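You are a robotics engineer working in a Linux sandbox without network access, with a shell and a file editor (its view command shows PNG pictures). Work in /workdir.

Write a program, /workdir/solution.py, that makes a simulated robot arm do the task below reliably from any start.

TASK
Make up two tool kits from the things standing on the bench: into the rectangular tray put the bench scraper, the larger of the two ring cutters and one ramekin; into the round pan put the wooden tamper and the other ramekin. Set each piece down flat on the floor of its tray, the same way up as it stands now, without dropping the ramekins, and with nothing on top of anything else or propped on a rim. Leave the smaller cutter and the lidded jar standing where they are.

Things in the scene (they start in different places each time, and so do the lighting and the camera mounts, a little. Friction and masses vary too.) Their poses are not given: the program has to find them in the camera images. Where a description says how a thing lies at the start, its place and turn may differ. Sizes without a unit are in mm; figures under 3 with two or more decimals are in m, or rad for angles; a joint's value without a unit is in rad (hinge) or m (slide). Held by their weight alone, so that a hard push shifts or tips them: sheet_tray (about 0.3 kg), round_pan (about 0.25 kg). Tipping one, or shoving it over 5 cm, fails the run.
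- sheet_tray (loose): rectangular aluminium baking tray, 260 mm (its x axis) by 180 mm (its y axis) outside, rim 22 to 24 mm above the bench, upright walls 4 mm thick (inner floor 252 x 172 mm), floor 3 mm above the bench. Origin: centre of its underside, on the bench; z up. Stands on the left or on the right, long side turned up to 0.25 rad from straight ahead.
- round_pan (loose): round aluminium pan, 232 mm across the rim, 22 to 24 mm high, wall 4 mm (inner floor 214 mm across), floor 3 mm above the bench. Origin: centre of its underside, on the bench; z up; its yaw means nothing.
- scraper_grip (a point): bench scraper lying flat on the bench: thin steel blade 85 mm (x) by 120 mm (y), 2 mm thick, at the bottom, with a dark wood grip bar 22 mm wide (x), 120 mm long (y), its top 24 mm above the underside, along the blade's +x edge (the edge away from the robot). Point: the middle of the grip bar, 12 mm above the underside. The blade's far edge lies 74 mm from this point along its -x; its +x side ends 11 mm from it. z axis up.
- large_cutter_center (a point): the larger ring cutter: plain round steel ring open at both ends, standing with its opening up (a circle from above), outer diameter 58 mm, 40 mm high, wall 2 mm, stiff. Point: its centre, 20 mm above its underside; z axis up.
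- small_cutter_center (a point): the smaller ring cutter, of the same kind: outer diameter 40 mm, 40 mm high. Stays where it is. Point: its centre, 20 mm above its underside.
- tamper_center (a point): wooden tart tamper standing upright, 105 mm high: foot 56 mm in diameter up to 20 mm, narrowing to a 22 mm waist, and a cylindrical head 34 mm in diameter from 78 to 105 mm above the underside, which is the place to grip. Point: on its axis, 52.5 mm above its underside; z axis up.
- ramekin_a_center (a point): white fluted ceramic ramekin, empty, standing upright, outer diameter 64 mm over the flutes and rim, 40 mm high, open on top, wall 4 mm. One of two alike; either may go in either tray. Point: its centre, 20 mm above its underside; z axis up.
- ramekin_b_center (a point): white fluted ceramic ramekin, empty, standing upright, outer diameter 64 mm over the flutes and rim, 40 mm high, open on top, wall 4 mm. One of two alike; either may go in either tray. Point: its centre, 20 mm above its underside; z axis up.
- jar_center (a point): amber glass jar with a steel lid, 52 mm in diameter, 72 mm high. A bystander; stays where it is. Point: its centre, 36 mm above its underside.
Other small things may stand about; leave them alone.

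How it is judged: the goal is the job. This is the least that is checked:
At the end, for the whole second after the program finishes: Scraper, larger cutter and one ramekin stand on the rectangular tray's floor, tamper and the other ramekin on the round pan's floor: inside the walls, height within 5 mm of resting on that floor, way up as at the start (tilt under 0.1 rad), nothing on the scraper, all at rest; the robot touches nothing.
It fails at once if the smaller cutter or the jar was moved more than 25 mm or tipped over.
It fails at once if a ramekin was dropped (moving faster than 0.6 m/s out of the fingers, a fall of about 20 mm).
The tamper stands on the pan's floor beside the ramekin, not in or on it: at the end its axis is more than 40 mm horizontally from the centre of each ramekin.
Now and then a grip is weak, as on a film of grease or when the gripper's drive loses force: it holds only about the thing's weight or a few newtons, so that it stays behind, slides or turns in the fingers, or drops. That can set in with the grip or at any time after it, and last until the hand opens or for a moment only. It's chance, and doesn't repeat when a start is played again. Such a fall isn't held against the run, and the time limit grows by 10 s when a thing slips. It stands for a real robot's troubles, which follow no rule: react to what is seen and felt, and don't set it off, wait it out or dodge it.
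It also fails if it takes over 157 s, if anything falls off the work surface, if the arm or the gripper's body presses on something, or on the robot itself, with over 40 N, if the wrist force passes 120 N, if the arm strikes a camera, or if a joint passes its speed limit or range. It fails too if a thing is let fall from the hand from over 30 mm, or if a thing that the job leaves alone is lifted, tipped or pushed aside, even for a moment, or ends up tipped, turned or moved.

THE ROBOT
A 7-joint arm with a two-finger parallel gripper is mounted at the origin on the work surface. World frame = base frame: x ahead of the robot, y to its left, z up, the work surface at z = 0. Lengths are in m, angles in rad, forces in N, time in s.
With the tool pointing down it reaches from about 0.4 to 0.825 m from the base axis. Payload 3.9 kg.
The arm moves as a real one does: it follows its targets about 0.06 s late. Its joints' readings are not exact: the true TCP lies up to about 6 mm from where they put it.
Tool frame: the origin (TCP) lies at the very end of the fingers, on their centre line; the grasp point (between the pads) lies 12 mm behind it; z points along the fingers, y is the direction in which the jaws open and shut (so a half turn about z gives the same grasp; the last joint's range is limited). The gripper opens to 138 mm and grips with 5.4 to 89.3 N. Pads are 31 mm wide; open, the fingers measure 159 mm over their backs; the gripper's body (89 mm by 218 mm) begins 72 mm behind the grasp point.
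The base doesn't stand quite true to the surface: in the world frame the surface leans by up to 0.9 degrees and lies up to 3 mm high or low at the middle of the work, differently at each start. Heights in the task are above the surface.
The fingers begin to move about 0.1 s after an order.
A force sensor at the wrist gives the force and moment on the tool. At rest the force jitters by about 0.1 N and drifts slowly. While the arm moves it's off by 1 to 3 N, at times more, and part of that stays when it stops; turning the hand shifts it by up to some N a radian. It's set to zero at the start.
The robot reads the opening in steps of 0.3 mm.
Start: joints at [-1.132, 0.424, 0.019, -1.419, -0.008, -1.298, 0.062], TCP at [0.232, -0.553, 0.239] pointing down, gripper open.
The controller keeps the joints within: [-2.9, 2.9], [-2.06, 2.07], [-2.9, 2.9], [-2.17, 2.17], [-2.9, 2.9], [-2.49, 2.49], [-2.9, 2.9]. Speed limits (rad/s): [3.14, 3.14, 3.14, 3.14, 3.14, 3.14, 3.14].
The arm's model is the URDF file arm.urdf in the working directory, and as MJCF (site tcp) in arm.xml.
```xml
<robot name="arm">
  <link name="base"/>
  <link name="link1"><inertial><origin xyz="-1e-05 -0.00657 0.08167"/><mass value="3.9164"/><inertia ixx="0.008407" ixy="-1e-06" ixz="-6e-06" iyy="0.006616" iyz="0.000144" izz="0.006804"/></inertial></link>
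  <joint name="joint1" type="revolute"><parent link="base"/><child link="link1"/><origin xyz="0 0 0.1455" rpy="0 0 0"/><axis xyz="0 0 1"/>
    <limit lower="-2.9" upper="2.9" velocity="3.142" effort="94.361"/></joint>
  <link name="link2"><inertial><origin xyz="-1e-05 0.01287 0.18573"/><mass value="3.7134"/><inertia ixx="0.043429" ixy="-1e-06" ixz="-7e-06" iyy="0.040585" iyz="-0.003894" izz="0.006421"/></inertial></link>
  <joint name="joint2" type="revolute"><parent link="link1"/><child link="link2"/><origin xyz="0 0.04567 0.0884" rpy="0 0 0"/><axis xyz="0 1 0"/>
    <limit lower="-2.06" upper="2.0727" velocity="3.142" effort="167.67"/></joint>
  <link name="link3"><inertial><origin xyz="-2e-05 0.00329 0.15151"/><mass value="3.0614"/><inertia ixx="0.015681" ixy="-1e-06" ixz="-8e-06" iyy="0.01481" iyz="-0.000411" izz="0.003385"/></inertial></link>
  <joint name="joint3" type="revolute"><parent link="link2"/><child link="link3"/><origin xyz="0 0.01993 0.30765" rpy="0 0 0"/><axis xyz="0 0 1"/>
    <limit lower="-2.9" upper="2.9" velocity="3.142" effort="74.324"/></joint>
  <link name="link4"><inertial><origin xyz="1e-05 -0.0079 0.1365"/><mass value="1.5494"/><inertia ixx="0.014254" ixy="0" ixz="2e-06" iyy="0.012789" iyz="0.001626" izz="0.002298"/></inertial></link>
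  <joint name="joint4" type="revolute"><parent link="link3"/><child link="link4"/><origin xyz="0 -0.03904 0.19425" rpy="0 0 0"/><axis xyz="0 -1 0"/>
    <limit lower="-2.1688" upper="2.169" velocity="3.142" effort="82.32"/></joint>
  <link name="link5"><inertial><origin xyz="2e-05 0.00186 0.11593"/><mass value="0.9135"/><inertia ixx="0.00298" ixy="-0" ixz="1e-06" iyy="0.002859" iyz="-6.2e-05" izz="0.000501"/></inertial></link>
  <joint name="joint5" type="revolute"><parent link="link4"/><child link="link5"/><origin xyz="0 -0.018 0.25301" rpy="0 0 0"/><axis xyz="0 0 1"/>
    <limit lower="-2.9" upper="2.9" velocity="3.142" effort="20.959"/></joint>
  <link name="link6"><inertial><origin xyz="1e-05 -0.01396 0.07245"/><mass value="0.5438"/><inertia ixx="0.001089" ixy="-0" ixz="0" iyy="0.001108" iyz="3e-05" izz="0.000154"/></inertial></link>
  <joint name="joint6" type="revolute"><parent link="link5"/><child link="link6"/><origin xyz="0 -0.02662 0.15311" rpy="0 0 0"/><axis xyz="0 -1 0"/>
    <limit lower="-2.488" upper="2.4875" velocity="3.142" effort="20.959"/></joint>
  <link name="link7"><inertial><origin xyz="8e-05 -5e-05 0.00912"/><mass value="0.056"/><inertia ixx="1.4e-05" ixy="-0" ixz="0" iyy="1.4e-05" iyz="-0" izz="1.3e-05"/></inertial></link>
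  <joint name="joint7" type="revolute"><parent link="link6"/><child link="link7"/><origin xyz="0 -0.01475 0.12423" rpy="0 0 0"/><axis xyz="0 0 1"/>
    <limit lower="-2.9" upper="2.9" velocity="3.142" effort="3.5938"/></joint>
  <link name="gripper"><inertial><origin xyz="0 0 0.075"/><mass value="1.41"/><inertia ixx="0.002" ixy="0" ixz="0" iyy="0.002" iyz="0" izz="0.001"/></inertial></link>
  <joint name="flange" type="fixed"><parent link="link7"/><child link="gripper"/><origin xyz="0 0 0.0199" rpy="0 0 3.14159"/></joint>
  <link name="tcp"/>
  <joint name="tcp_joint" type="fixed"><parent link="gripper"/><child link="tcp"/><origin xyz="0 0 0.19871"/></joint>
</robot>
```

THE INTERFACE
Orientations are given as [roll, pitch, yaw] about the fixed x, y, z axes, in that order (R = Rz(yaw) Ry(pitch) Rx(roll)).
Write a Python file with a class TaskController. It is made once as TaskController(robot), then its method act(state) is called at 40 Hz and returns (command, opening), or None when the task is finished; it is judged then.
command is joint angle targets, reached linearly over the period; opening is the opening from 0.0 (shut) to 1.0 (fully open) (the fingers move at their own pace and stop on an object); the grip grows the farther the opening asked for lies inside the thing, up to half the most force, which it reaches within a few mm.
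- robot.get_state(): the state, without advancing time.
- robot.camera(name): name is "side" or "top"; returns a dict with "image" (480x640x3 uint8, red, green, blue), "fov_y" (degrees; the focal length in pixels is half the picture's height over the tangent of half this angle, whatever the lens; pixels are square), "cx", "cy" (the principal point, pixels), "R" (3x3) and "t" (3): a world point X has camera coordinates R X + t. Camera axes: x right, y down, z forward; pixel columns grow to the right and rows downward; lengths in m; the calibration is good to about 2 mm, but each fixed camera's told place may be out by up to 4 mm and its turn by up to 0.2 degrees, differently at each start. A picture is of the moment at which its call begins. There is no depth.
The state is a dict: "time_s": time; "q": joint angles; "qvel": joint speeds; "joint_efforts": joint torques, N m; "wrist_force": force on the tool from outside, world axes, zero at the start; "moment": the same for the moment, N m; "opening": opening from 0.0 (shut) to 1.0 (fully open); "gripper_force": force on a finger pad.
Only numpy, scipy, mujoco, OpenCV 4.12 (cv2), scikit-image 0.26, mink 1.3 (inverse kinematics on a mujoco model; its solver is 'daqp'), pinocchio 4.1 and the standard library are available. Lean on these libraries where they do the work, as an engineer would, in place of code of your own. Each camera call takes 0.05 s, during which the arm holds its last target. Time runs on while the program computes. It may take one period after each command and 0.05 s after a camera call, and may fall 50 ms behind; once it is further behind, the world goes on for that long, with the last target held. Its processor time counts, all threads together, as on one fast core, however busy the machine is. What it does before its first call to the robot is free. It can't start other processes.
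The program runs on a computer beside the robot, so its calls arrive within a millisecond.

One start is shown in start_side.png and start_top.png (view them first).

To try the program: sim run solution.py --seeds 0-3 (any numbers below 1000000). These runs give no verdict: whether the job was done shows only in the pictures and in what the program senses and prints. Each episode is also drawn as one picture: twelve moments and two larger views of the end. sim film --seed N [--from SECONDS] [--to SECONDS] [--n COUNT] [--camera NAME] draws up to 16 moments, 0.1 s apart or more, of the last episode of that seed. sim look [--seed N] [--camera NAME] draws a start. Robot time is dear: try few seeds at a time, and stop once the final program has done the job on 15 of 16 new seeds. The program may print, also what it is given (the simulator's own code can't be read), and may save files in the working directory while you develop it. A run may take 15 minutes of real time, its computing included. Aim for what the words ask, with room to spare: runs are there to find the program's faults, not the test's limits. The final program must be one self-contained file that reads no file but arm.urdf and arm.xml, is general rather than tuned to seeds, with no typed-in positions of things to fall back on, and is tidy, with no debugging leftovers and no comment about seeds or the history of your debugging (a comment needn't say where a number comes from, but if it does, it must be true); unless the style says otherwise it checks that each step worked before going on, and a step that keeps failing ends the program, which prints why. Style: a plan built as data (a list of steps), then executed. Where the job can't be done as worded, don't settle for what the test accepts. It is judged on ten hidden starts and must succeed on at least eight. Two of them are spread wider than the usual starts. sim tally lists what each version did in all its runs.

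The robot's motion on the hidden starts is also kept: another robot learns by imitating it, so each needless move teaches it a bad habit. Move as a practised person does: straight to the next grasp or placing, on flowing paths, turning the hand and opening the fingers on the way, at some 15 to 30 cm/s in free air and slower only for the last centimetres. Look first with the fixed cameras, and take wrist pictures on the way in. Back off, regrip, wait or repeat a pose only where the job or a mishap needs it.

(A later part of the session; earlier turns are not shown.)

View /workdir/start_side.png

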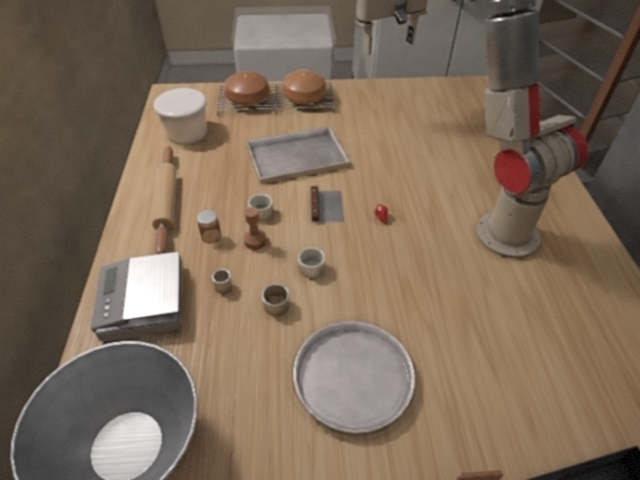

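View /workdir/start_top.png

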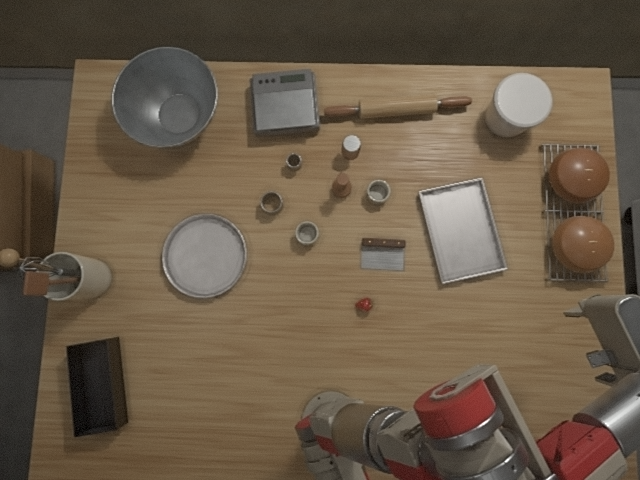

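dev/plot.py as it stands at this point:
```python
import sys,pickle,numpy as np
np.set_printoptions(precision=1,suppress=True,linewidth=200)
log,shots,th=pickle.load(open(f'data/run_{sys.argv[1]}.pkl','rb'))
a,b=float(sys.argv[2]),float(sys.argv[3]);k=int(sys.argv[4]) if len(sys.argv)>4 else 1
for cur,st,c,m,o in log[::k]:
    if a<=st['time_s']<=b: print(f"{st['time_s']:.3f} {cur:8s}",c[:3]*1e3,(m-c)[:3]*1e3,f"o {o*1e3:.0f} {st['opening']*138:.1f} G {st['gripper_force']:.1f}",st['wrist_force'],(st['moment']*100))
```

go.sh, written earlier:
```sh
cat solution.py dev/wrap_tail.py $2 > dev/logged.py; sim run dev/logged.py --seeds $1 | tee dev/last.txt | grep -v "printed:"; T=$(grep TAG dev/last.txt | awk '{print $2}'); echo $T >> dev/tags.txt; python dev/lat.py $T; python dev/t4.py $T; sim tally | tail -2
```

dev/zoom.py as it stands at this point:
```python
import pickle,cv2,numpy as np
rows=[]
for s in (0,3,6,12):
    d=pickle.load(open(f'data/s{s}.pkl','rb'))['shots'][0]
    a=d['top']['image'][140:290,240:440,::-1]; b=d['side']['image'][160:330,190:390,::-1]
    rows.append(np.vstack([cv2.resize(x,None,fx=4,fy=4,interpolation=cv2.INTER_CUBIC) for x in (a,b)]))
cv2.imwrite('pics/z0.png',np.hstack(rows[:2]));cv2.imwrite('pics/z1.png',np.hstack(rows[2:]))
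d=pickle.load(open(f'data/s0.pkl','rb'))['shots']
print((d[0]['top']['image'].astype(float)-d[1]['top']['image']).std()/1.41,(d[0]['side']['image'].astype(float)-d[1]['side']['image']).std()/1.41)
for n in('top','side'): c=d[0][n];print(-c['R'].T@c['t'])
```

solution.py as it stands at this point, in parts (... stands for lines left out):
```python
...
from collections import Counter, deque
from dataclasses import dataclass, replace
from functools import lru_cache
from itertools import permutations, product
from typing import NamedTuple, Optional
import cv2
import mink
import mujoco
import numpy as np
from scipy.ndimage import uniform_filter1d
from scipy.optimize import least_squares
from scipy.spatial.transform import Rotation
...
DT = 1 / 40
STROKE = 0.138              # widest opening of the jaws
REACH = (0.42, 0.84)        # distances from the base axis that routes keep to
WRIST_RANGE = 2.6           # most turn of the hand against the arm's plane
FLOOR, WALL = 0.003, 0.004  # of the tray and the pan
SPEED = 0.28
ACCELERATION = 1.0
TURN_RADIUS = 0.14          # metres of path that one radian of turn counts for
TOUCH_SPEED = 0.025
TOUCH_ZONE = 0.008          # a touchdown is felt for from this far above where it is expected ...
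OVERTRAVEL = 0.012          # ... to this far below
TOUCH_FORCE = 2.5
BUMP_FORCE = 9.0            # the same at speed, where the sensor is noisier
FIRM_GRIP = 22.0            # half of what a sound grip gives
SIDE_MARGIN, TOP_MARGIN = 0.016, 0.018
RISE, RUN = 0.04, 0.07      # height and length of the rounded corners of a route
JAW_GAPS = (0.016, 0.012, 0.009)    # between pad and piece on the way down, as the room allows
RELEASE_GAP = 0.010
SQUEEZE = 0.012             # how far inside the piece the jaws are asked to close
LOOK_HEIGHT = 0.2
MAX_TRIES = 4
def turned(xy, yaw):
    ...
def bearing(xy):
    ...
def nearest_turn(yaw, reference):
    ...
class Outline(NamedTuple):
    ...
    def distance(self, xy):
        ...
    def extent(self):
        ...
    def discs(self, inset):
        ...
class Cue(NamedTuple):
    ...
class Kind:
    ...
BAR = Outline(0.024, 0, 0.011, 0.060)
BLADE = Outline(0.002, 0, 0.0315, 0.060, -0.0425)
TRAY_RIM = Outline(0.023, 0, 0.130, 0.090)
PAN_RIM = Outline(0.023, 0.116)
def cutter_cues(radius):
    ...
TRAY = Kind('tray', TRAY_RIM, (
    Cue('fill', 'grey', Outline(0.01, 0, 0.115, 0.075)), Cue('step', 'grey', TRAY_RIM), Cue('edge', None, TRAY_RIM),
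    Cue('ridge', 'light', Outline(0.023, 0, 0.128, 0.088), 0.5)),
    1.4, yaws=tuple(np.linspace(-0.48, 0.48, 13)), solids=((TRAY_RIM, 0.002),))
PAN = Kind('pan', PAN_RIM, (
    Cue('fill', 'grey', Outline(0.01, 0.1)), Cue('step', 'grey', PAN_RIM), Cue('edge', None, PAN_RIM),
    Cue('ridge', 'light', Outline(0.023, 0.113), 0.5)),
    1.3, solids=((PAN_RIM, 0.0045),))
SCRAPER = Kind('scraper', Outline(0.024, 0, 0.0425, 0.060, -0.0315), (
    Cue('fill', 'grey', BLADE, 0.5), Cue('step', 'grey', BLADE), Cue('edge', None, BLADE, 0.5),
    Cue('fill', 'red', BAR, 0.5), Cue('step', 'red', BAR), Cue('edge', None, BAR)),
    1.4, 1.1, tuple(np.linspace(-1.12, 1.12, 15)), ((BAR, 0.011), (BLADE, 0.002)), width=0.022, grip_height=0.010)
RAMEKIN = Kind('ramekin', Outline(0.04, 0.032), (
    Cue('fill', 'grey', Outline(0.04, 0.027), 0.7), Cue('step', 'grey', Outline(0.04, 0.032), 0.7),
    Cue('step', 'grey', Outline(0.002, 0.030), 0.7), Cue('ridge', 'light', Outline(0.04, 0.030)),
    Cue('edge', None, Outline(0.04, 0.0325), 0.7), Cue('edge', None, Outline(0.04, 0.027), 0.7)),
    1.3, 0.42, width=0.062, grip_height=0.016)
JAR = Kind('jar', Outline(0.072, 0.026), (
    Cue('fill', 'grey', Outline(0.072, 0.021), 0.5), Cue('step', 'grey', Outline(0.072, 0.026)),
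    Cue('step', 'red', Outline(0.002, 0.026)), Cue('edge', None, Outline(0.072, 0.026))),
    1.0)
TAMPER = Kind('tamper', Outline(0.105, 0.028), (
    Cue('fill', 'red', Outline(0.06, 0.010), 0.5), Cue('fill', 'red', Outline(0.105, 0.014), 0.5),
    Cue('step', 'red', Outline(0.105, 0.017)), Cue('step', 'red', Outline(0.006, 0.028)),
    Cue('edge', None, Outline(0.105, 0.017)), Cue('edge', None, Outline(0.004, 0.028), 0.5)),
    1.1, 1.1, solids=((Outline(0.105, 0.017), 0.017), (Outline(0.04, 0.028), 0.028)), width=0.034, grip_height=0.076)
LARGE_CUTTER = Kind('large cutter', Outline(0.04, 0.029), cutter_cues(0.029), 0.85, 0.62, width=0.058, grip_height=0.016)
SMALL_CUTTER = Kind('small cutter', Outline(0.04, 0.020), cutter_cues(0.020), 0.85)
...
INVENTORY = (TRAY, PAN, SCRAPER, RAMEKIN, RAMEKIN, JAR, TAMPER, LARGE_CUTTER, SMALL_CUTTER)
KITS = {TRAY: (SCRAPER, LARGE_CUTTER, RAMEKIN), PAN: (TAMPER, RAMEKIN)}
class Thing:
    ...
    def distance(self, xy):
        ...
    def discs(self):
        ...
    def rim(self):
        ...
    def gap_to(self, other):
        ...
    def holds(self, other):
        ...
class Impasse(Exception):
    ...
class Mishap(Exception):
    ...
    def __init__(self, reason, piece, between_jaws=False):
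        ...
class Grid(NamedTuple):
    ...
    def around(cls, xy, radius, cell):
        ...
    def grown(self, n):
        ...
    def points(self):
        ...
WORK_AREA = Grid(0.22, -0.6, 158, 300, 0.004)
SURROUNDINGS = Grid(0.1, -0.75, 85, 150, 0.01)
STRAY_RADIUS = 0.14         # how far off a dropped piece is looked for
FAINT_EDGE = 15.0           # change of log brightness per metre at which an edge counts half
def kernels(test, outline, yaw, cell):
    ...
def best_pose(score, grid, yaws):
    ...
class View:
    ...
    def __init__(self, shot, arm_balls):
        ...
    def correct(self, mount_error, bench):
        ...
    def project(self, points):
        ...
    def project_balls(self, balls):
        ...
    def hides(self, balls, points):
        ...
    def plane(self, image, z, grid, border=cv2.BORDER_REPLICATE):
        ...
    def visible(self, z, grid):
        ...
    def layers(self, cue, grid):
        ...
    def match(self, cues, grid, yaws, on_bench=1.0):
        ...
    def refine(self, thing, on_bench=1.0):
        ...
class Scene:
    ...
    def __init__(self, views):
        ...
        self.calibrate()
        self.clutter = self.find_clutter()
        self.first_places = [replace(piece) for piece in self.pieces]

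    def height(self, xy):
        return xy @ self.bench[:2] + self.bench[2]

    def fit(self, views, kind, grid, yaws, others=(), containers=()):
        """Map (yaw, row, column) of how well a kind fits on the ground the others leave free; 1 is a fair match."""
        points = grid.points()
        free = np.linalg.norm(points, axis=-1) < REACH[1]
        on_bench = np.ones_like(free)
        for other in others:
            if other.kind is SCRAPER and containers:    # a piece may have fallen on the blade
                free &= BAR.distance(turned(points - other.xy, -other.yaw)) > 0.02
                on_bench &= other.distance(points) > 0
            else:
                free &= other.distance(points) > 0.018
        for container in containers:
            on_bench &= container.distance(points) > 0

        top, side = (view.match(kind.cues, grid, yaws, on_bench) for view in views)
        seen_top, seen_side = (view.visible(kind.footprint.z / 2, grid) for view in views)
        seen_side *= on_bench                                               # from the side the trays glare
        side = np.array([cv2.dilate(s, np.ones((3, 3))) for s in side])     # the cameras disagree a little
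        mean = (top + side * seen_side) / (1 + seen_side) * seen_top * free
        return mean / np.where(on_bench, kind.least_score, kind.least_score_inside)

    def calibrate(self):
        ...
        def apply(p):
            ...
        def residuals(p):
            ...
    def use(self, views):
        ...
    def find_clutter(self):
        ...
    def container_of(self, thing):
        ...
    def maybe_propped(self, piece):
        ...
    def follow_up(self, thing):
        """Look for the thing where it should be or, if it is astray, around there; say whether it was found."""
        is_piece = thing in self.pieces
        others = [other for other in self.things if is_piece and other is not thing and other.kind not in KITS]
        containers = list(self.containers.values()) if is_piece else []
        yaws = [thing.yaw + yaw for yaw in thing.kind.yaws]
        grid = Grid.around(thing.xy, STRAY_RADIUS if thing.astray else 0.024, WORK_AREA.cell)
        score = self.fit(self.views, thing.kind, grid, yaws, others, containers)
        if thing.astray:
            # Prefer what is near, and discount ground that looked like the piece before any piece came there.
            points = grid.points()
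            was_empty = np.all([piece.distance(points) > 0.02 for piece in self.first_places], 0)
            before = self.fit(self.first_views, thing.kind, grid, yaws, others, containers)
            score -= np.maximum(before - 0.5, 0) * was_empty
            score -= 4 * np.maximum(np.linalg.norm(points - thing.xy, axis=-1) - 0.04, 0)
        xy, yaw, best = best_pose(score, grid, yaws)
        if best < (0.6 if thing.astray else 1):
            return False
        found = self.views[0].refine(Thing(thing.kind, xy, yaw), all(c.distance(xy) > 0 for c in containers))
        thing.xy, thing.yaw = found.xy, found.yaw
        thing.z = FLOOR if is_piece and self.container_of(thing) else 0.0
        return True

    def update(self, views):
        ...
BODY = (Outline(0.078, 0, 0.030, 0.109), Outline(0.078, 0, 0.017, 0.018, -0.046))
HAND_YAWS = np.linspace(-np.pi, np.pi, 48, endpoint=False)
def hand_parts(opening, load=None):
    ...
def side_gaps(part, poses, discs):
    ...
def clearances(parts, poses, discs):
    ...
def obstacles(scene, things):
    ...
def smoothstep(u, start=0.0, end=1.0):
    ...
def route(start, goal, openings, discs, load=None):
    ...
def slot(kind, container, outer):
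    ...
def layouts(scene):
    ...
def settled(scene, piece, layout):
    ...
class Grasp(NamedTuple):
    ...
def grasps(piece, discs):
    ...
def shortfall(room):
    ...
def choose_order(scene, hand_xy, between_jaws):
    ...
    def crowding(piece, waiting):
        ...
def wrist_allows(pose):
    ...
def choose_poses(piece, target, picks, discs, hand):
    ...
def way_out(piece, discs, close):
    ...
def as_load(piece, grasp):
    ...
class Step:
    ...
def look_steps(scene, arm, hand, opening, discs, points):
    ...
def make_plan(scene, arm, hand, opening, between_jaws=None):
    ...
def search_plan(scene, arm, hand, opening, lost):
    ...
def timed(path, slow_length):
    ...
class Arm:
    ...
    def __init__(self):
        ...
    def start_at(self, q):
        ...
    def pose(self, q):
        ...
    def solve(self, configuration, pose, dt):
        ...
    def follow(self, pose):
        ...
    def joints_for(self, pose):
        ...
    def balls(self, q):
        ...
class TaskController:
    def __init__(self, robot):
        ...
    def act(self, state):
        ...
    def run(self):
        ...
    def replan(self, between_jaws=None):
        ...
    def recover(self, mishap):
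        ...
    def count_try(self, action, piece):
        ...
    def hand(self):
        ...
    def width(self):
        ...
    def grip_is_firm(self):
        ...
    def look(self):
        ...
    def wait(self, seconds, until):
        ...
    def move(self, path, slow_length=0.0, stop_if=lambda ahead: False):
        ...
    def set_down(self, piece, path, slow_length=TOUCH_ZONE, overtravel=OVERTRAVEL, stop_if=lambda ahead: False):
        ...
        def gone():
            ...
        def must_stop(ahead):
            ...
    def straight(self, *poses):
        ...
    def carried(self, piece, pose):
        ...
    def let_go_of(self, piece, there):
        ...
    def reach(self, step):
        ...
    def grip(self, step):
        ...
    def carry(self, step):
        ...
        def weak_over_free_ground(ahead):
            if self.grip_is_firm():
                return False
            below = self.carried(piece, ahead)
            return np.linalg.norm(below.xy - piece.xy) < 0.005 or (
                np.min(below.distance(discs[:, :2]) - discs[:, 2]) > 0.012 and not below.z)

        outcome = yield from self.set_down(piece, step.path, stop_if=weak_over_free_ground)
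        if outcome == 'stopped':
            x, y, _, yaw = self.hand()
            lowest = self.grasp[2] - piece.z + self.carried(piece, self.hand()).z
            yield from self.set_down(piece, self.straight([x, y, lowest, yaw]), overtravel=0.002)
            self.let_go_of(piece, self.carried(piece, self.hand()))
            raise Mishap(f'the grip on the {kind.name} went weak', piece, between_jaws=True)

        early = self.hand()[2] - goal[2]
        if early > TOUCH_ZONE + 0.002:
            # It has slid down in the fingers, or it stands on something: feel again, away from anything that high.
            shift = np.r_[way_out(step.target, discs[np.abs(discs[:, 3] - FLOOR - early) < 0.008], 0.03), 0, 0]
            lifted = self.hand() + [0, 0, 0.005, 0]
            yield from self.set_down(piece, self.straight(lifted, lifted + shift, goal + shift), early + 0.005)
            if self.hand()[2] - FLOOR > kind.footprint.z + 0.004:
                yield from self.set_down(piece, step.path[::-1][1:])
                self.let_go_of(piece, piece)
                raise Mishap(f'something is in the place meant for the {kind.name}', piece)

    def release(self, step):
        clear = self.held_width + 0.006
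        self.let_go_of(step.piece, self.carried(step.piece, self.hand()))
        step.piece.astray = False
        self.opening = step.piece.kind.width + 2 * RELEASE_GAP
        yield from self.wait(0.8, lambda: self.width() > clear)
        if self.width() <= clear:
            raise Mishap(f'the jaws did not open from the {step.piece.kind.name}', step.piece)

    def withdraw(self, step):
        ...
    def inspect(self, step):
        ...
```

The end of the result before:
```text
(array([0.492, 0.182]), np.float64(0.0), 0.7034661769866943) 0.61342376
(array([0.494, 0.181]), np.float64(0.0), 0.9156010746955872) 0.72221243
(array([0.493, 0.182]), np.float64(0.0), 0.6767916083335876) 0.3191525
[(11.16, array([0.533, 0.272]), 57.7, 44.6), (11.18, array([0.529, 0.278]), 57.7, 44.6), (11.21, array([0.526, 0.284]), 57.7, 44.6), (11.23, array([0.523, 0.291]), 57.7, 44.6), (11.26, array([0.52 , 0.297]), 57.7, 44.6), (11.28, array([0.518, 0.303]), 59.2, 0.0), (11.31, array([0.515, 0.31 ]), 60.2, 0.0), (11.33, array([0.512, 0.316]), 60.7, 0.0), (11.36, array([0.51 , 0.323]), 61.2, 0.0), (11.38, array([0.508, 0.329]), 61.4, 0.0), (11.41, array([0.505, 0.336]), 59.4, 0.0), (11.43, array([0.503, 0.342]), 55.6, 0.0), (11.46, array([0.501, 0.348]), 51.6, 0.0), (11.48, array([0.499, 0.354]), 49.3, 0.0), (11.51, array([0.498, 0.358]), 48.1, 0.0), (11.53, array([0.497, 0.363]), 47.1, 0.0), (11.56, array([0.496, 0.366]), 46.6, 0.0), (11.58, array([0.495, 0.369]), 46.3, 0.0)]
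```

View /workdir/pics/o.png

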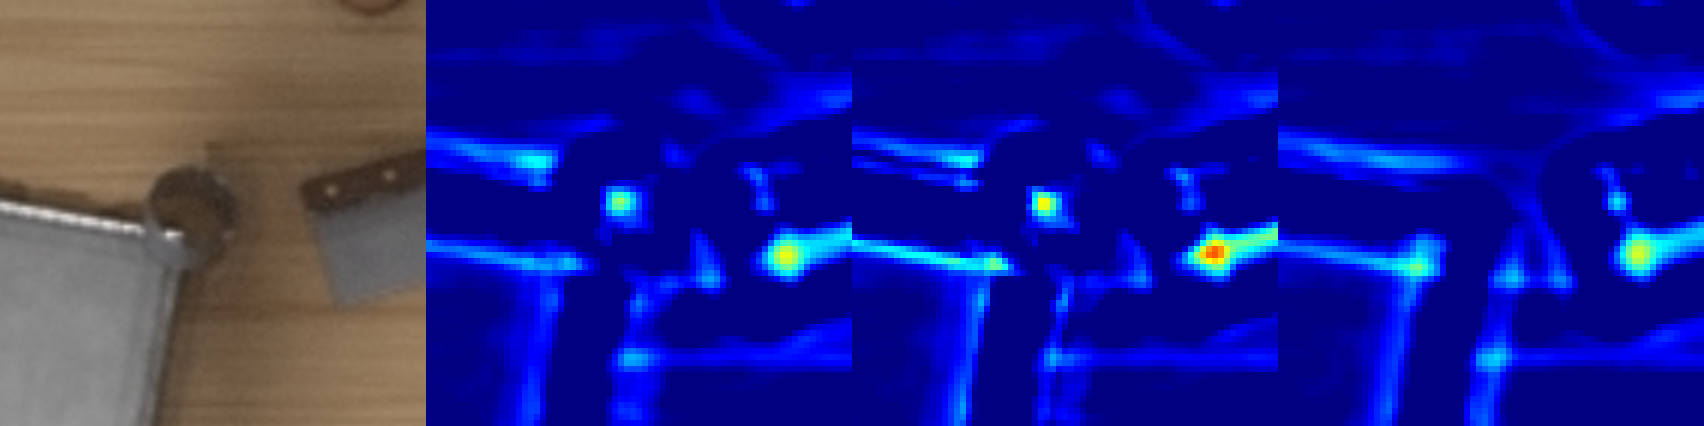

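```bash
cd /workdir; python - <<'E'
exec(open('dev/ed.py').read())
rep("def fit(self, views, kind, grid, yaws, others=(), containers=()):","def fit(self, views, kind, grid, yaws, others, containers=()):")
between("        top, side = (view.match(kind.cues","        return mean /",'''        height = kind.footprint.z / 2
        mean = views[0].match(kind.cues, grid, yaws, on_bench)
        for side in views[1:]:
            weight = side.visible(height, grid) * on_bench      # from the side the trays glare
            scores = [cv2.dilate(s, np.ones((3, 3))) for s in side.match(kind.cues, grid, yaws)]    # the cameras differ a bit
            mean = (mean + weight * np.array(scores)) / (1 + weight)
        mean *= views[0].visible(height, grid) * free
''')
rep("score = self.fit(self.views, thing.kind,","score = self.fit(self.views[:1], thing.kind,")
rep("self.fit(self.first_views, thing.kind,","self.fit(self.first_views[:1], thing.kind,")
rep("for piece in self.first_places], 0)","for piece in self.first_places if piece.kind is thing.kind], 0)")
rep("np.maximum(before - 0.5, 0)","np.maximum(before - 0.3, 0)")
rep("before any piece came there","before it could have come there")
save()
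E
python dev/t10.py
```

```text
['tray', 'pan', 'scraper', 'ramekin', 'ramekin', 'jar', 'tamper', 'large cutter', 'small cutter'] 
true min [1.46 1.65 1.65 1.62 1.53 1.63 1.61 1.41 1.75] 
false max [0.93 0.74 1.01 1.29 1.29 0.97 1.17 0.97 1.05] 
ratio min [1.58 2.42 1.8  1.38 1.31 1.81 1.49 1.51 1.74]
0b640e tra 1.62 pan 1.79 scr 1.94 ram 2.29 ram 2.19 jar 1.98 tam 2.45 lar 1.67 sma 2.39
0d0b3c tra 1.65 pan 1.81 scr 1.58 ram 2.52 ram 2.05 jar 1.96 tam 2.71 lar 1.22 sma 2.23
b1e1df tra 1.69 pan 1.79 scr 2.02 ram 2.48 ram 2.98 jar 1.80 tam 2.37 lar 2.00 sma 2.34
7f553e tra 1.67 pan 1.86 scr 1.95 ram 2.41 ram 2.25 jar 1.82 tam 2.26 lar 1.88 sma 2.35
a28f73 tra 1.33 pan 1.78 scr 1.97 ram 2.32 ram 2.33 jar 1.98 tam 2.38 lar 1.41 sma 0.59
83bdfb tra 1.62 pan 1.75 scr 2.03 ram 2.30 ram 2.67 jar 1.79 tam 2.11 lar 1.72 sma 2.27
5eda5d tra 1.66 pan 1.85 scr 1.93 ram 2.30 ram 2.35 jar 0.56 tam 1.91 lar 1.55 sma -0.00
6a950e tra 1.35 pan 1.87 scr 2.19 ram 1.48 ram 1.79 jar 2.01 tam 2.28 lar 1.12 sma 2.18
[0.49 0.37] True [1.0240485728710835] [0.52 0.29] [217.71 220.6 ] True
910bde tra 1.35 pan 1.77 scr 1.72 ram 2.03 ram 2.61 jar 1.94 tam 2.09 lar 0.90 sma 2.87
```

```bash
cd /workdir; cat dev/inj2.py > dev/inj3.py; cat >> dev/inj3.py <<'E'
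WHEN.pop('scraper')
_slot=slot
def slot(kind,c,outer):
    t=_slot(kind,c,outer)
    if kind is RAMEKIN and c.kind is TRAY: t.xy=t.xy+turned([0,.021*np.sign(c.xy[1])*(1 if outer else -1)],c.yaw)
    return t
E
sh dev/go.sh 10 dev/inj3.py
```

View /workdir/pics/o.png

```text
seed 10: ran (39.13 s, 1.33 s of it while the program computed)
  peaks (forces smoothed over 0.04 s; joint_speed as a share of its limit): {'wrist_N': 14.52, 'joint_speed': 0.53}
    TAG 6a950e
      carry ramekin t=6.8 dz=0.9 w=59.9 F=45
      INJECT large cutter 11.2
    11.7 s: the large cutter slipped out of the fingers.
      seen scraper astray=False score 2.22 off [-0.3 -0.4]
      seen ramekin astray=False score 1.33 off [-2.2  5.9]
      seen ramekin astray=False score 1.95 off [-0.3  0.3]
      seen tamper astray=False score 2.30 off [-0.5 -0.3]
      seen large cutter astray=True score 0.87 off [ 16.  -28.5]
      carry scraper t=19.1 dz=4.2 w=21.9 F=45
      carry large cutter t=23.5 dz=2.2 w=58.7 F=45
      carry tamper t=29.5 dz=-0.0 w=33.0 F=45
      carry ramekin t=35.2 dz=21.3 w=60.4 F=45
      seen scraper astray=False score 1.39 off [-4.2 -4.6]
      seen ramekin astray=False score 1.43 off [0.8 0.7]
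      seen ramekin astray=False score 2.19 off [-6.  -0.4]
      seen tamper astray=False score 2.69 off [-1.5  3.8]
      seen large cutter astray=False score 1.52 off [-2.  16.7]
    Both kits are made up.
seed 10 drawn, picture: /workdir/pics/film_39_10.png
1 run
6a950e {'grip': ['6/0/8', '6/0/8', '8/2/6', '9/0/9', '10/1/7', '7/1/8'], 'release': ['6/1/7', '4/2/7', '4/2/7', '6/0/8', '8/1/9']} rms 2.7 3.4 acc 0.46 Fz 0.96
version 10, dev/logged.py: 1 runs, on seeds 10; peak wrist force 14 N, highest fall 15 mm, largest shift of a thing to be left alone 0 mm
The program as it stands hasn't run.
```

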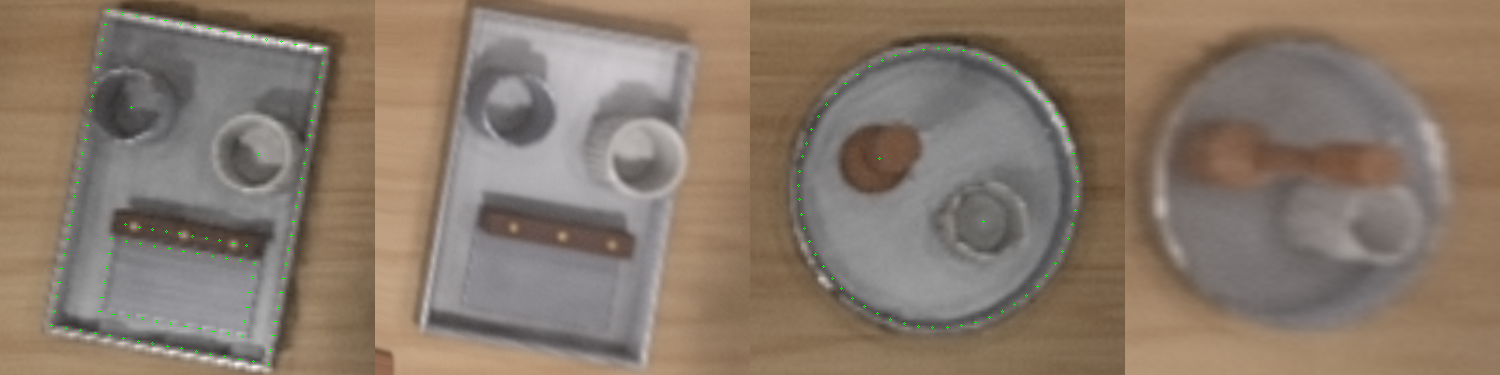

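```bash
cd /workdir; python dev/plot.py 6a950e 33.6 35.5 1 | cut -c1-120; sim film --seed 10 --from 34 --to 38 --n 4 --camera side
```

View /workdir/pics/film_39_10.png

```text
33.617 carry    [518.4 203.5  75. ] [ 11.6 -15.4   0.6] o 50 60.4 G 44.6 [ 2.8 -2.2 -0.6] [7.6 8.1 5.3]
33.642 carry    [514.7 209.4  75.4] [ 11.6 -15.4   0.6] o 50 60.4 G 44.6 [ 3.1 -2.7 -1.4] [8.5 7.4 4.9]
33.667 carry    [511.1 215.4  75.9] [ 11.6 -15.3   0.7] o 50 60.4 G 44.7 [ 2.7 -2.4 -0.5] [9.7 7.3 3.8]
33.692 carry    [507.5 221.4  76.4] [ 11.5 -15.2   0.7] o 50 60.4 G 44.6 [ 3.8 -1.8 -0.8] [6.5 6.2 3.9]
33.717 carry    [503.8 227.3  76.8] [ 11.4 -15.    0.8] o 50 60.4 G 44.7 [ 3.7 -1.5 -1.6] [14.3  8.7  3.5]
33.742 carry    [500.2 233.3  77.2] [ 11.4 -15.    0.8] o 50 60.4 G 44.6 [ 2.4 -1.4 -0.7] [12.3  8.   3.5]
33.767 carry    [496.5 239.3  77.7] [ 11.4 -15.    0.9] o 50 60.4 G 44.7 [ 3.2 -2.  -1.6] [9.9 7.4 4.9]
33.792 carry    [492.9 245.2  78.1] [ 11.4 -15.1   0.9] o 50 60.4 G 44.7 [ 3.  -2.8 -2.2] [7.8 7.7 3.7]
33.817 carry    [489.2 251.2  78.4] [ 11.4 -15.2   1. ] o 50 60.4 G 44.6 [ 3.8 -2.9 -2.2] [9.1 7.2 4.2]
33.842 carry    [485.6 257.1  78.8] [ 11.3 -15.1   1. ] o 50 60.4 G 44.7 [ 3.8 -3.1 -1.9] [8.2 7.3 6.1]
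33.867 carry    [482.  263.1  79.2] [ 11.3 -15.1   1.1] o 50 60.4 G 44.6 [ 4.3 -2.3 -3. ] [10.9  8.7  4.2]
33.892 carry    [478.3 269.1  79.5] [ 11.3 -15.    1.1] o 50 60.4 G 44.7 [ 3.2 -1.9 -2.6] [9.2 8.2 4.3]
33.917 carry    [474.7 274.9  79.8] [ 11.3 -14.9   1.2] o 50 60.4 G 44.6 [ 3.6 -2.1 -1.7] [10.1  8.   4.4]
33.942 carry    [471.2 280.7  80.1] [ 11.2 -14.6   1.2] o 50 60.4 G 44.6 [ 3.2 -1.9 -2.3] [10.1  7.2  3.6]
33.967 carry    [467.8 286.3  80.4] [ 11.1 -14.2   1.3] o 50 60.4 G 44.7 [ 2.7 -2.2 -1.6] [8.2 8.8 4.2]
33.992 carry    [464.5 291.7  80.6] [ 10.9 -13.6   1.4] o 50 60.4 G 44.7 [ 2.7 -1.  -0.8] [11.1 10.2  4.3]
34.017 carry    [461.3 297.   80.6] [ 10.7 -12.9   1.7] o 50 60.4 G 44.6 [ 3.  -1.4 -1.7] [13.5 10.6  3.9]
34.042 carry    [458.2 302.1  80.6] [ 10.4 -12.2   2. ] o 50 60.4 G 44.6 [ 3.4 -2.2 -1. ] [15.2 10.9  5.2]
34.067 carry    [455.2 307.   80.2] [ 10.2 -11.6   2.6] o 50 60.4 G 44.6 [ 3.7 -2.4 -1.5] [15.4  9.6  4.2]
34.092 carry    [452.2 311.8  79.8] [  9.9 -11.1   3.1] o 50 60.4 G 44.6 [ 4.  -2.  -1.5] [15.7  6.9  4.8]
34.117 carry    [449.5 316.3  78.9] [  9.3 -10.6   3.8] o 50 60.4 G 44.7 [ 4.2 -1.2 -0. ] [16.   4.7  3.9]
34.142 carry    [446.8 320.8  78. ] [  8.6 -10.3   4.6] o 50 60.4 G 44.6 [ 2.9 -2.1 -0.7] [11.2 13.   3.9]
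34.167 carry    [444.2 324.9  76.6] [ 7.8 -9.9  6. ] o 50 60.4 G 44.6 [ 1.9 -1.6 -1.8] [12.5 13.   4.4]
34.192 carry    [441.8 328.8  75.2] [ 7.2 -9.4  7.6] o 50 60.4 G 44.6 [ 2.2 -1.2 -0.6] [11.8 14.   5.1]
34.217 carry    [439.6 332.5  73.3] [ 6.6 -8.7  9.5] o 50 60.4 G 44.6 [ 1.7 -1.1 -0.2] [15.3 12.6  4.3]
34.242 carry    [437.5 335.9  71.2] [ 6.1 -7.9 11.3] o 50 60.4 G 44.6 [ 1.8 -1.3  0.6] [12.6 13.5  3.8]
34.267 carry    [435.7 338.9  68.8] [ 5.5 -6.9 12.8] o 50 60.4 G 44.6 [ 2.2 -0.8  0.9] [12.7 14.5  3.5]
34.292 carry    [434.1 341.5  66.1] [ 5.  -5.6 14. ] o 50 60.4 G 44.6 [ 1.7 -1.5  0.1] [13.5 14.4  3.7]
34.317 carry    [432.7 343.8  63.2] [ 4.4 -4.3 15.1] o 50 60.4 G 44.6 [ 1.9 -1.  -0.1] [13.3 17.7  4.9]
34.342 carry    [431.6 345.6  60.1] [ 4.  -2.7 15.9] o 50 60.4 G 44.6 [ 2.  -0.8 -0.1] [19.4 15.9  5.5]
34.367 carry    [430.6 347.2  57.1] [ 3.6 -1.2 16.2] o 50 60.4 G 44.6 [ 1.6 -0.5  0.1] [20.5 16.4  4. ]
34.392 carry    [430.1 348.1  53.9] [ 3.2  0.3 16.1] o 50 60.4 G 44.6 [ 1.6 -0.8 -0.3] [18.8 17.1  3. ]
34.417 carry    [429.6 348.9  50.9] [ 2.9  1.4 15.5] o 50 60.4 G 44.7 [ 3.8  0.4 -2. ] [29.9 -0.2  4.4]
34.442 carry    [429.3 349.4  48. ] [ 2.2  2.1 14.7] o 50 60.4 G 44.6 [ 3.5  0.  -1. ] [24.6 11.2  3.7]
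34.467 carry    [429.1 349.6  45.2] [ 1.4  2.3 13.7] o 50 60.4 G 44.6 [ 2.5 -0.6 -1.2] [18.7 13.4  4.5]
34.492 carry    [429.  349.8  42.6] [ 0.7  2.2 12.6] o 50 60.4 G 44.6 [ 2.7 -1.4 -1.3] [15.3 16.5  4.4]
34.517 carry    [429.  349.9  40.2] [ 0.3  2.  11.4] o 50 60.4 G 44.6 [ 3.3 -1.8 -2.3] [13.5 14.7  4.4]
34.542 carry    [429.  349.9  37.9] [ 0.1  1.8 10.2] o 50 60.4 G 44.7 [ 2.9 -1.7 -1.9] [12.  11.1  4.1]
34.567 carry    [429.  349.9  35.9] [-0.   1.4  9.1] o 50 60.4 G 44.7 [ 2.9 -2.3 -1.9] [7.6 7.6 4.2]
34.592 carry    [429.  349.9  34. ] [-0.1  1.2  8.2] o 50 60.4 G 44.7 [ 2.9 -2.4 -2. ] [5.1 5.  3.5]
34.617 carry    [429.  349.9  40.5] [-0.2  1.2 -0.4] o 50 60.4 G 44.5 [ 3.1  0.7 13.6] [12.7 33.5  2.7]
34.642 carry    [429.  349.9  41. ] [-0.1  1.2 -1.1] o 50 60.4 G 44.5 [ 2.9 -0.7 19.6] [-34.7  60.8   3.3]
34.667 carry    [429.  349.9  41.5] [-0.1  1.3 -1.7] o 50 60.4 G 44.5 [ 3.4  0.2 16.1] [-5.6 17.4  5.5]
34.692 carry    [429.  349.9  42.3] [-0.1  1.  -2.1] o 50 60.4 G 44.6 [ 3.2 -0.8 10.8] [13.6 24.6  4. ]
34.717 carry    [429.  349.9  43.3] [-0.   0.9 -3.1] o 50 60.4 G 44.6 [ 3.5 -0.6 10.1] [ 7.5 17.5  2.8]
34.742 carry    [429.  349.9  44.7] [-0.1  0.9 -4.5] o 50 60.4 G 44.6 [ 4.1 -0.7  9.5] [1.9 7.6 6.1]
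34.767 carry    [429.  351.1  45.1] [-0.1 -0.4 -4.7] o 50 60.4 G 44.6 [5.4 0.1 7.2] [ 22.2 -18.4   4.8]
34.792 carry    [429.  352.7  45.1] [-0.6 -2.4 -4.6] o 50 60.4 G 44.6 [5.3 0.1 3.6] [ 26.7 -14.1   5.5]
34.817 carry    [429.  354.2  45.1] [-1.7 -4.9 -4.6] o 50 60.4 G 44.6 [ 3.7 -2.5  2.4] [13.6  1.4  9.2]
34.842 carry    [429.  355.5  45.1] [-2.7 -7.2 -4.7] o 50 60.4 G 44.6 [ 3.5 -3.4  1.9] [-3.3 -5.8  4.2]
34.867 carry    [429.  356.7  45.1] [-3.5 -8.7 -4.6] o 50 60.4 G 44.6 [ 3.1 -3.  -1.2] [3.7 4.3 4.7]
34.892 carry    [429.  357.7  45.1] [-4.1 -9.7 -4.2] o 50 60.4 G 44.6 [ 2.4 -2.5 -2.8] [7.9 9.  4.8]
34.917 carry    [429.  358.3  44.9] [ -4.2 -10.   -3.4] o 50 60.4 G 44.6 [ 1.2 -4.  -1.5] [-13.1  26.    4.2]
34.942 carry    [429.  358.9  44.7] [-3.5 -9.2 -2.4] o 50 60.4 G 44.6 [ 1.8 -3.  -1.6] [-2.  17.2  4.1]
34.967 carry    [429.  358.9  44.1] [-2.4 -7.3 -0.9] o 50 60.4 G 44.6 [ 2.9 -2.  -1.8] [5.9 2.6 4.1]
34.992 carry    [429.  358.9  43.4] [-1.2 -5.1  0.3] o 50 60.4 G 44.6 [ 2.8 -1.7 -0.9] [9.4 7.1 2.6]
35.017 carry    [429.  358.9  42.8] [ 0.1 -2.8  1.1] o 50 60.4 G 44.7 [ 3.8 -1.  -0.6] [16.9 -7.8  3.9]
35.042 carry    [429.  358.9  42.2] [ 0.4 -1.2  1.9] o 50 60.4 G 44.6 [ 4.5 -0.8  0.2] [19.2 -6.4  4.6]
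35.067 carry    [429.  358.9  41.6] [-0.3 -0.3  2.2] o 50 60.4 G 44.6 [ 4.3 -0.6 -1.4] [ 25.3 -10.6   3.6]
35.092 carry    [429.  358.9  40.9] [-1.4  0.   2.2] o 50 60.4 G 44.6 [ 1.7 -1.2 -1.2] [23.9 27.   4.8]
35.117 carry    [429.  358.9  40.3] [-1.9 -0.2  2.1] o 50 60.4 G 44.6 [ 1.6 -1.9 -2.2] [16.3 16.8  5.1]
35.142 carry    [429.  358.9  39.7] [-1.9 -0.6  2.1] o 50 60.4 G 44.6 [ 2.2 -2.3 -1.8] [12.3 15.8  4.6]
35.167 carry    [429.  358.9  39.1] [-1.6 -1.   2.2] o 50 60.4 G 44.6 [ 3.1 -3.1 -1.9] [-0.7  1.4  4.5]
35.192 carry    [429.  358.9  38.4] [-1.5 -1.1  2.4] o 50 60.4 G 44.6 [ 2.6 -2.5 -0.9] [6.6 9.5 3.7]
35.217 carry    [429.  358.9  37.8] [-1.2 -1.   2.5] o 50 60.4 G 44.6 [ 3.  -1.9  0.8] [ 4.5 13.8  3.9]
35.242 release  [429.  358.9  40. ] [-1.1 -0.9  0. ] o 82 60.4 G 44.6 [ 2.8 -2.4  3. ] [-14.1  12.5   3.6]
35.267 release  [429.  358.9  40. ] [-1.  -0.8 -0.3] o 82 60.4 G 44.6 [ 3.3 -2.3  4.4] [-24.7  12.8   4.4]
35.292 release  [429.  358.9  40. ] [-1.  -0.7 -0.3] o 82 60.4 G 44.6 [ 3.3 -2.9  4. ] [-35.6   7.7   4.8]
35.317 release  [429.  358.9  40. ] [-1.1 -0.7 -0.3] o 82 60.4 G 44.6 [ 3.  -2.6  3. ] [-21.1   8.1   3.8]
35.342 release  [429.  358.9  40. ] [-1.1 -0.7 -0.2] o 82 60.4 G 44.6 [ 2.8 -2.8  3.2] [-21.6  12.6   4.4]
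35.367 release  [429.  358.9  40. ] [-1.1 -0.4 -0.4] o 82 62.4 G 0.0 [ 3.2 -1.7  0.3] [8.6 5.3 3.9]
35.392 withdraw [429.  358.5  40.3] [-1.   0.3 -1. ] o 82 66.5 G 0.0 [ 3.2 -2.  -0.9] [7.6 4.6 2.8]
35.417 withdraw [429.  358.1  40.6] [-0.9  1.  -1.4] o 82 71.5 G 0.0 [ 2.7 -1.7 -1.5] [10.6  6.4  3.3]
35.442 withdraw [429.  357.7  40.9] [-0.8  1.7 -1.4] o 82 75.8 G 0.0 [ 2.7 -1.9 -0.3] [10.3 11.9  2.6]
35.467 withdraw [429.  357.1  41.3] [-0.6  2.4 -1.7] o 82 78.3 G 0.0 [ 2.9 -1.9  0.5] [10.4  7.6  3.3]
35.492 withdraw [429.  356.3  41.9] [-0.2  3.3 -2.4] o 82 79.8 G 0.0 [ 3.4 -2.   0. ] [9.2 5.8 5.4]
picture: /workdir/pics/part_0_10.png
```

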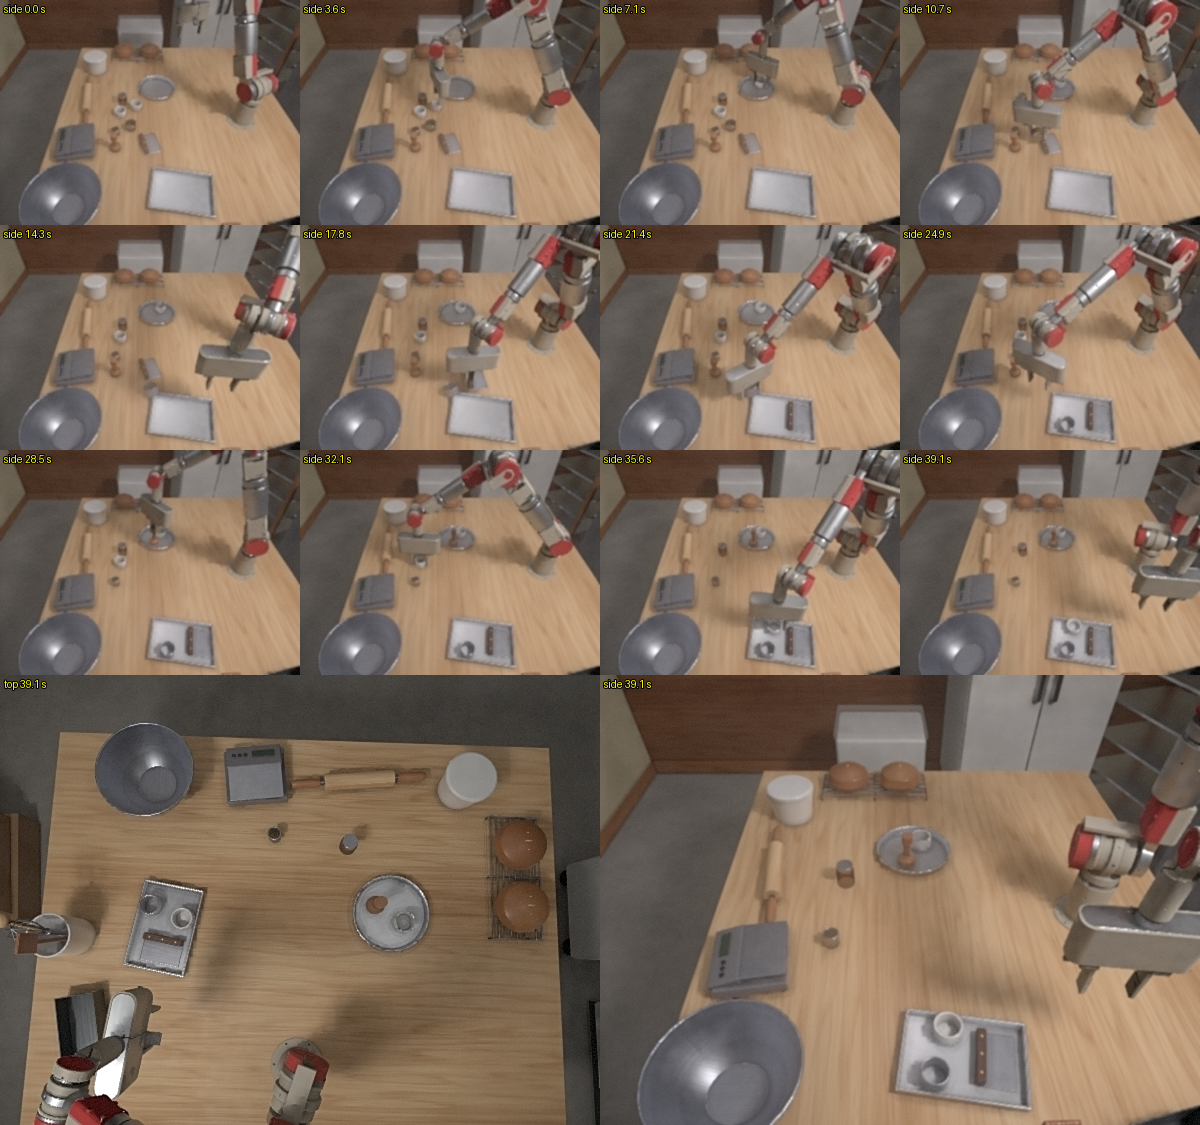

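```bash
cd /workdir; python - <<'E'
exec(open('dev/ed.py').read())
rep("lifted = self.hand() + [0, 0, 0.005, 0]","lifted = self.hand() + [0, 0, 0.008, 0]")
rep("goal + shift), early + 0.005)","goal + shift), early + 0.008)")
rep("        step.piece.astray = False\n","")
rep("""                raise Mishap(f'something is in the place meant for the {kind.name}', piece)
""","""                raise Mishap(f'something is in the place meant for the {kind.name}', piece)
        piece.astray = self.hand()[2] - goal[2] > 0.016     # as high as a rim: the next look will tell where it is
""")
save()
E
cat > dev/stress.py <<'E'
import sys,pickle,time,copy; sys.path.insert(0,'.')
import numpy as np, solution as S
d=pickle.load(open('data/s0.pkl','rb')); arm=S.Arm(); q0=d['state']['q']; arm.start_at(q0)
sc=S.Scene([S.View(d['shots'][0][n],arm.balls(q0)) for n in('top','side')]); rng=np.random.default_rng(int(sys.argv[1])); U=rng.uniform
for it in range(40):
    while True:
        sg=rng.choice([-1,1]); ok=True
        for i,t in enumerate(sc.things):
            for _ in range(200):
                if i<2: t.xy=np.array([U(.30,.62),sg*(1-2*i)*U(.22,.47)]); t.yaw=U(-.33,.33)*(i==0)
                elif i==2: t.xy=np.array([U(.41,.63),U(-.2,.2)]); t.yaw=U(-.7,.7)
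                else: t.xy=np.array([U(.43,.77),U(-.27,.27)])
                if all(o.distance(t.xy)>0 and o.gap_to(t)>(.005 if o.kind is S.SCRAPER and o.distance(t.xy)<.05 and S.turned(t.xy-o.xy,-o.yaw)[0]<-.03 else .028) for o in sc.things[:i]) and (t.distance(sc.clutter[:,:2])>.012).all(): break
            else: ok=False
        if ok: break
    arm.start_at(q0); q=q0
    try: plan=S.make_plan(sc,arm,arm.pose(q),.138)
    except S.Impasse as e: print(it,e); continue
    v=err=tilt=T=0; room=1; fut={t:t for t in sc.things}; hi=0;turn=0;lr=1
    for st in plan:
        if st.path is None: continue
        rows=S.timed(st.path,0); T+=len(rows)/40; turn=max(turn,abs(st.path[-1,3]-st.path[0,3]))
        for r in rows:
            q2=arm.follow(r[:4]); v=max(v,np.abs(q2-q).max()*40); q=q2; err=max(err,np.linalg.norm(arm.pose(q)[:3]-r[:3]))
        tilt=max(tilt,np.arccos(min(1,-arm.scratch.data.site_xmat[0][8])))
        if st.piece:
            discs=S.obstacles(sc,[b for a,b in fut.items() if a is not st.piece]); tall=discs[discs[:,3]>.01]
            room=min(room,min(S.clearances(S.hand_parts(r[4]),r[None,:4],tall)[0] for r in rows[len(rows)//3::2]))
            if st.target:
                fut[st.piece]=st.target; hi=max(hi,st.path[:,2].max()-st.piece.kind.grip_height)
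                load=S.as_load(st.piece,st.path[0,:4]); lr=min(lr,min(S.clearances([load],r[None,:4],discs)[0] for r in rows[10::2]))
    print(it,f'T {T:.0f} v {v:.1f} err {err*1e3:.1f} tilt {tilt:.2f} room {room*1e3:.0f} load {lr*1e3:.0f} hi {hi*1e3:.0f} turn {turn:.1f}',sc.things[0].xy.round(2),sc.things[1].xy.round(2))
E
python dev/stress.py 0
```

```text
0 T 24 v 1.6 err 0.1 tilt 0.00 room 18 load 16 hi 65 turn 0.9 [0.39 0.23] [ 0.56 -0.45]
1 T 26 v 1.3 err 0.0 tilt 0.00 room 16 load 15 hi 62 turn 0.8 [0.52 0.38] [ 0.42 -0.25]
2 T 29 v 1.8 err 0.1 tilt 0.00 room 12 load 17 hi 66 turn 1.3 [0.58 0.47] [ 0.35 -0.46]
3 T 26 v 1.4 err 0.0 tilt 0.00 room 16 load 13 hi 66 turn 1.2 [ 0.57 -0.24] [0.44 0.46]
4 T 26 v 1.2 err 0.0 tilt 0.00 room 18 load 15 hi 64 turn 1.0 [ 0.39 -0.44] [0.46 0.31]
5 T 26 v 1.0 err 0.0 tilt 0.00 room 18 load 15 hi 60 turn 0.9 [ 0.36 -0.36] [0.61 0.24]
6 T 27 v 1.8 err 0.1 tilt 0.00 room 18 load 15 hi 61 turn 1.0 [ 0.45 -0.35] [0.33 0.36]
7 T 29 v 1.3 err 0.0 tilt 0.00 room 15 load 15 hi 65 turn 1.2 [0.56 0.47] [ 0.44 -0.46]
8 T 26 v 1.7 err 0.1 tilt 0.00 room 12 load 15 hi 65 turn 1.3 [ 0.52 -0.43] [0.49 0.23]
9 T 25 v 1.8 err 0.1 tilt 0.00 room 13 load 12 hi 67 turn 1.0 [0.48 0.22] [ 0.53 -0.38]
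10 T 28 v 1.9 err 0.1 tilt 0.00 room 15 load 16 hi 98 turn 1.6 [0.54 0.38] [ 0.33 -0.31]
11 T 28 v 1.3 err 0.4 tilt 0.00 room 7 load 13 hi 66 turn 1.4 [ 0.43 -0.27] [0.33 0.22]
12 T 28 v 1.9 err 0.1 tilt 0.00 room 15 load 16 hi 66 turn 1.7 [0.58 0.44] [ 0.36 -0.38]
13 T 27 v 1.8 err 0.1 tilt 0.00 room 18 load 16 hi 67 turn 1.6 [ 0.48 -0.32] [0.49 0.31]
14 T 29 v 2.0 err 0.1 tilt 0.00 room 19 load 15 hi 60 turn 2.4 [0.39 0.36] [ 0.3  -0.33]
15 T 29 v 0.9 err 0.0 tilt 0.00 room 17 load 12 hi 65 turn 0.7 [ 0.38 -0.44] [0.52 0.36]
16 T 27 v 0.8 err 0.0 tilt 0.00 room 18 load 17 hi 92 turn 0.8 [0.51 0.24] [ 0.54 -0.42]
17 T 26 v 1.1 err 0.0 tilt 0.00 room 16 load 17 hi 62 turn 0.8 [0.5  0.31] [ 0.37 -0.26]
18 T 26 v 1.3 err 0.0 tilt 0.00 room 15 load 16 hi 92 turn 0.9 [0.56 0.33] [ 0.49 -0.42]
19 T 27 v 1.1 err 0.0 tilt 0.00 room 19 load 15 hi 61 turn 0.8 [ 0.31 -0.39] [0.48 0.42]
20 T 26 v 1.7 err 0.1 tilt 0.00 room 7 load 16 hi 66 turn 1.9 [0.43 0.34] [ 0.6  -0.27]
21 T 29 v 1.9 err 0.1 tilt 0.00 room 16 load 16 hi 65 turn 4.3 [0.37 0.37] [ 0.34 -0.26]
22 T 28 v 1.9 err 0.1 tilt 0.00 room 16 load 16 hi 71 turn 1.8 [ 0.48 -0.33] [0.56 0.38]
23 T 30 v 1.9 err 0.1 tilt 0.00 room 9 load 16 hi 65 turn 2.5 [0.58 0.44] [ 0.53 -0.33]
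24 T 28 v 1.3 err 0.0 tilt 0.00 room 17 load 16 hi 64 turn 0.9 [0.49 0.41] [ 0.48 -0.45]
25 T 25 v 1.1 err 0.0 tilt 0.00 room 17 load 9 hi 66 turn 0.7 [ 0.56 -0.29] [0.47 0.33]
26 T 28 v 1.6 err 0.1 tilt 0.00 room 16 load 15 hi 61 turn 1.5 [0.37 0.36] [ 0.53 -0.31]
27 T 28 v 1.7 err 0.6 tilt 0.00 room 8 load 15 hi 68 turn 1.8 [0.46 0.33] [ 0.57 -0.29]
28 T 28 v 1.7 err 0.1 tilt 0.00 room 5 load 14 hi 64 turn 1.3 [0.49 0.39] [ 0.34 -0.29]
29 T 26 v 1.9 err 0.1 tilt 0.00 room 18 load 16 hi 62 turn 2.0 [0.54 0.29] [ 0.57 -0.37]
30 there is no room for the fingers around the large cutter
31 T 24 v 1.1 err 0.2 tilt 0.00 room 17 load 16 hi 65 turn 0.4 [ 0.49 -0.24] [0.61 0.23]
32 T 25 v 1.1 err 0.0 tilt 0.00 room 18 load 10 hi 92 turn 1.6 [ 0.52 -0.3 ] [0.51 0.42]
33 T 28 v 1.5 err 0.4 tilt 0.00 room 16 load 17 hi 82 turn 1.0 [ 0.32 -0.31] [0.61 0.42]
34 T 27 v 1.6 err 0.1 tilt 0.00 room 18 load 16 hi 63 turn 1.2 [0.38 0.34] [ 0.52 -0.43]
35 T 29 v 1.2 err 0.9 tilt 0.01 room 16 load 15 hi 66 turn 0.6 [0.49 0.42] [ 0.33 -0.33]
36 T 26 v 1.3 err 0.0 tilt 0.00 room 18 load 16 hi 66 turn 0.8 [0.6  0.32] [ 0.46 -0.28]
37 there is no room for the fingers around the tamper
38 T 28 v 1.8 err 0.1 tilt 0.00 room 17 load 17 hi 92 turn 2.9 [0.32 0.41] [ 0.58 -0.22]
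39 T 27 v 0.7 err 0.0 tilt 0.00 room 18 load 16 hi 65 turn 0.8 [0.36 0.31] [ 0.59 -0.42]
```

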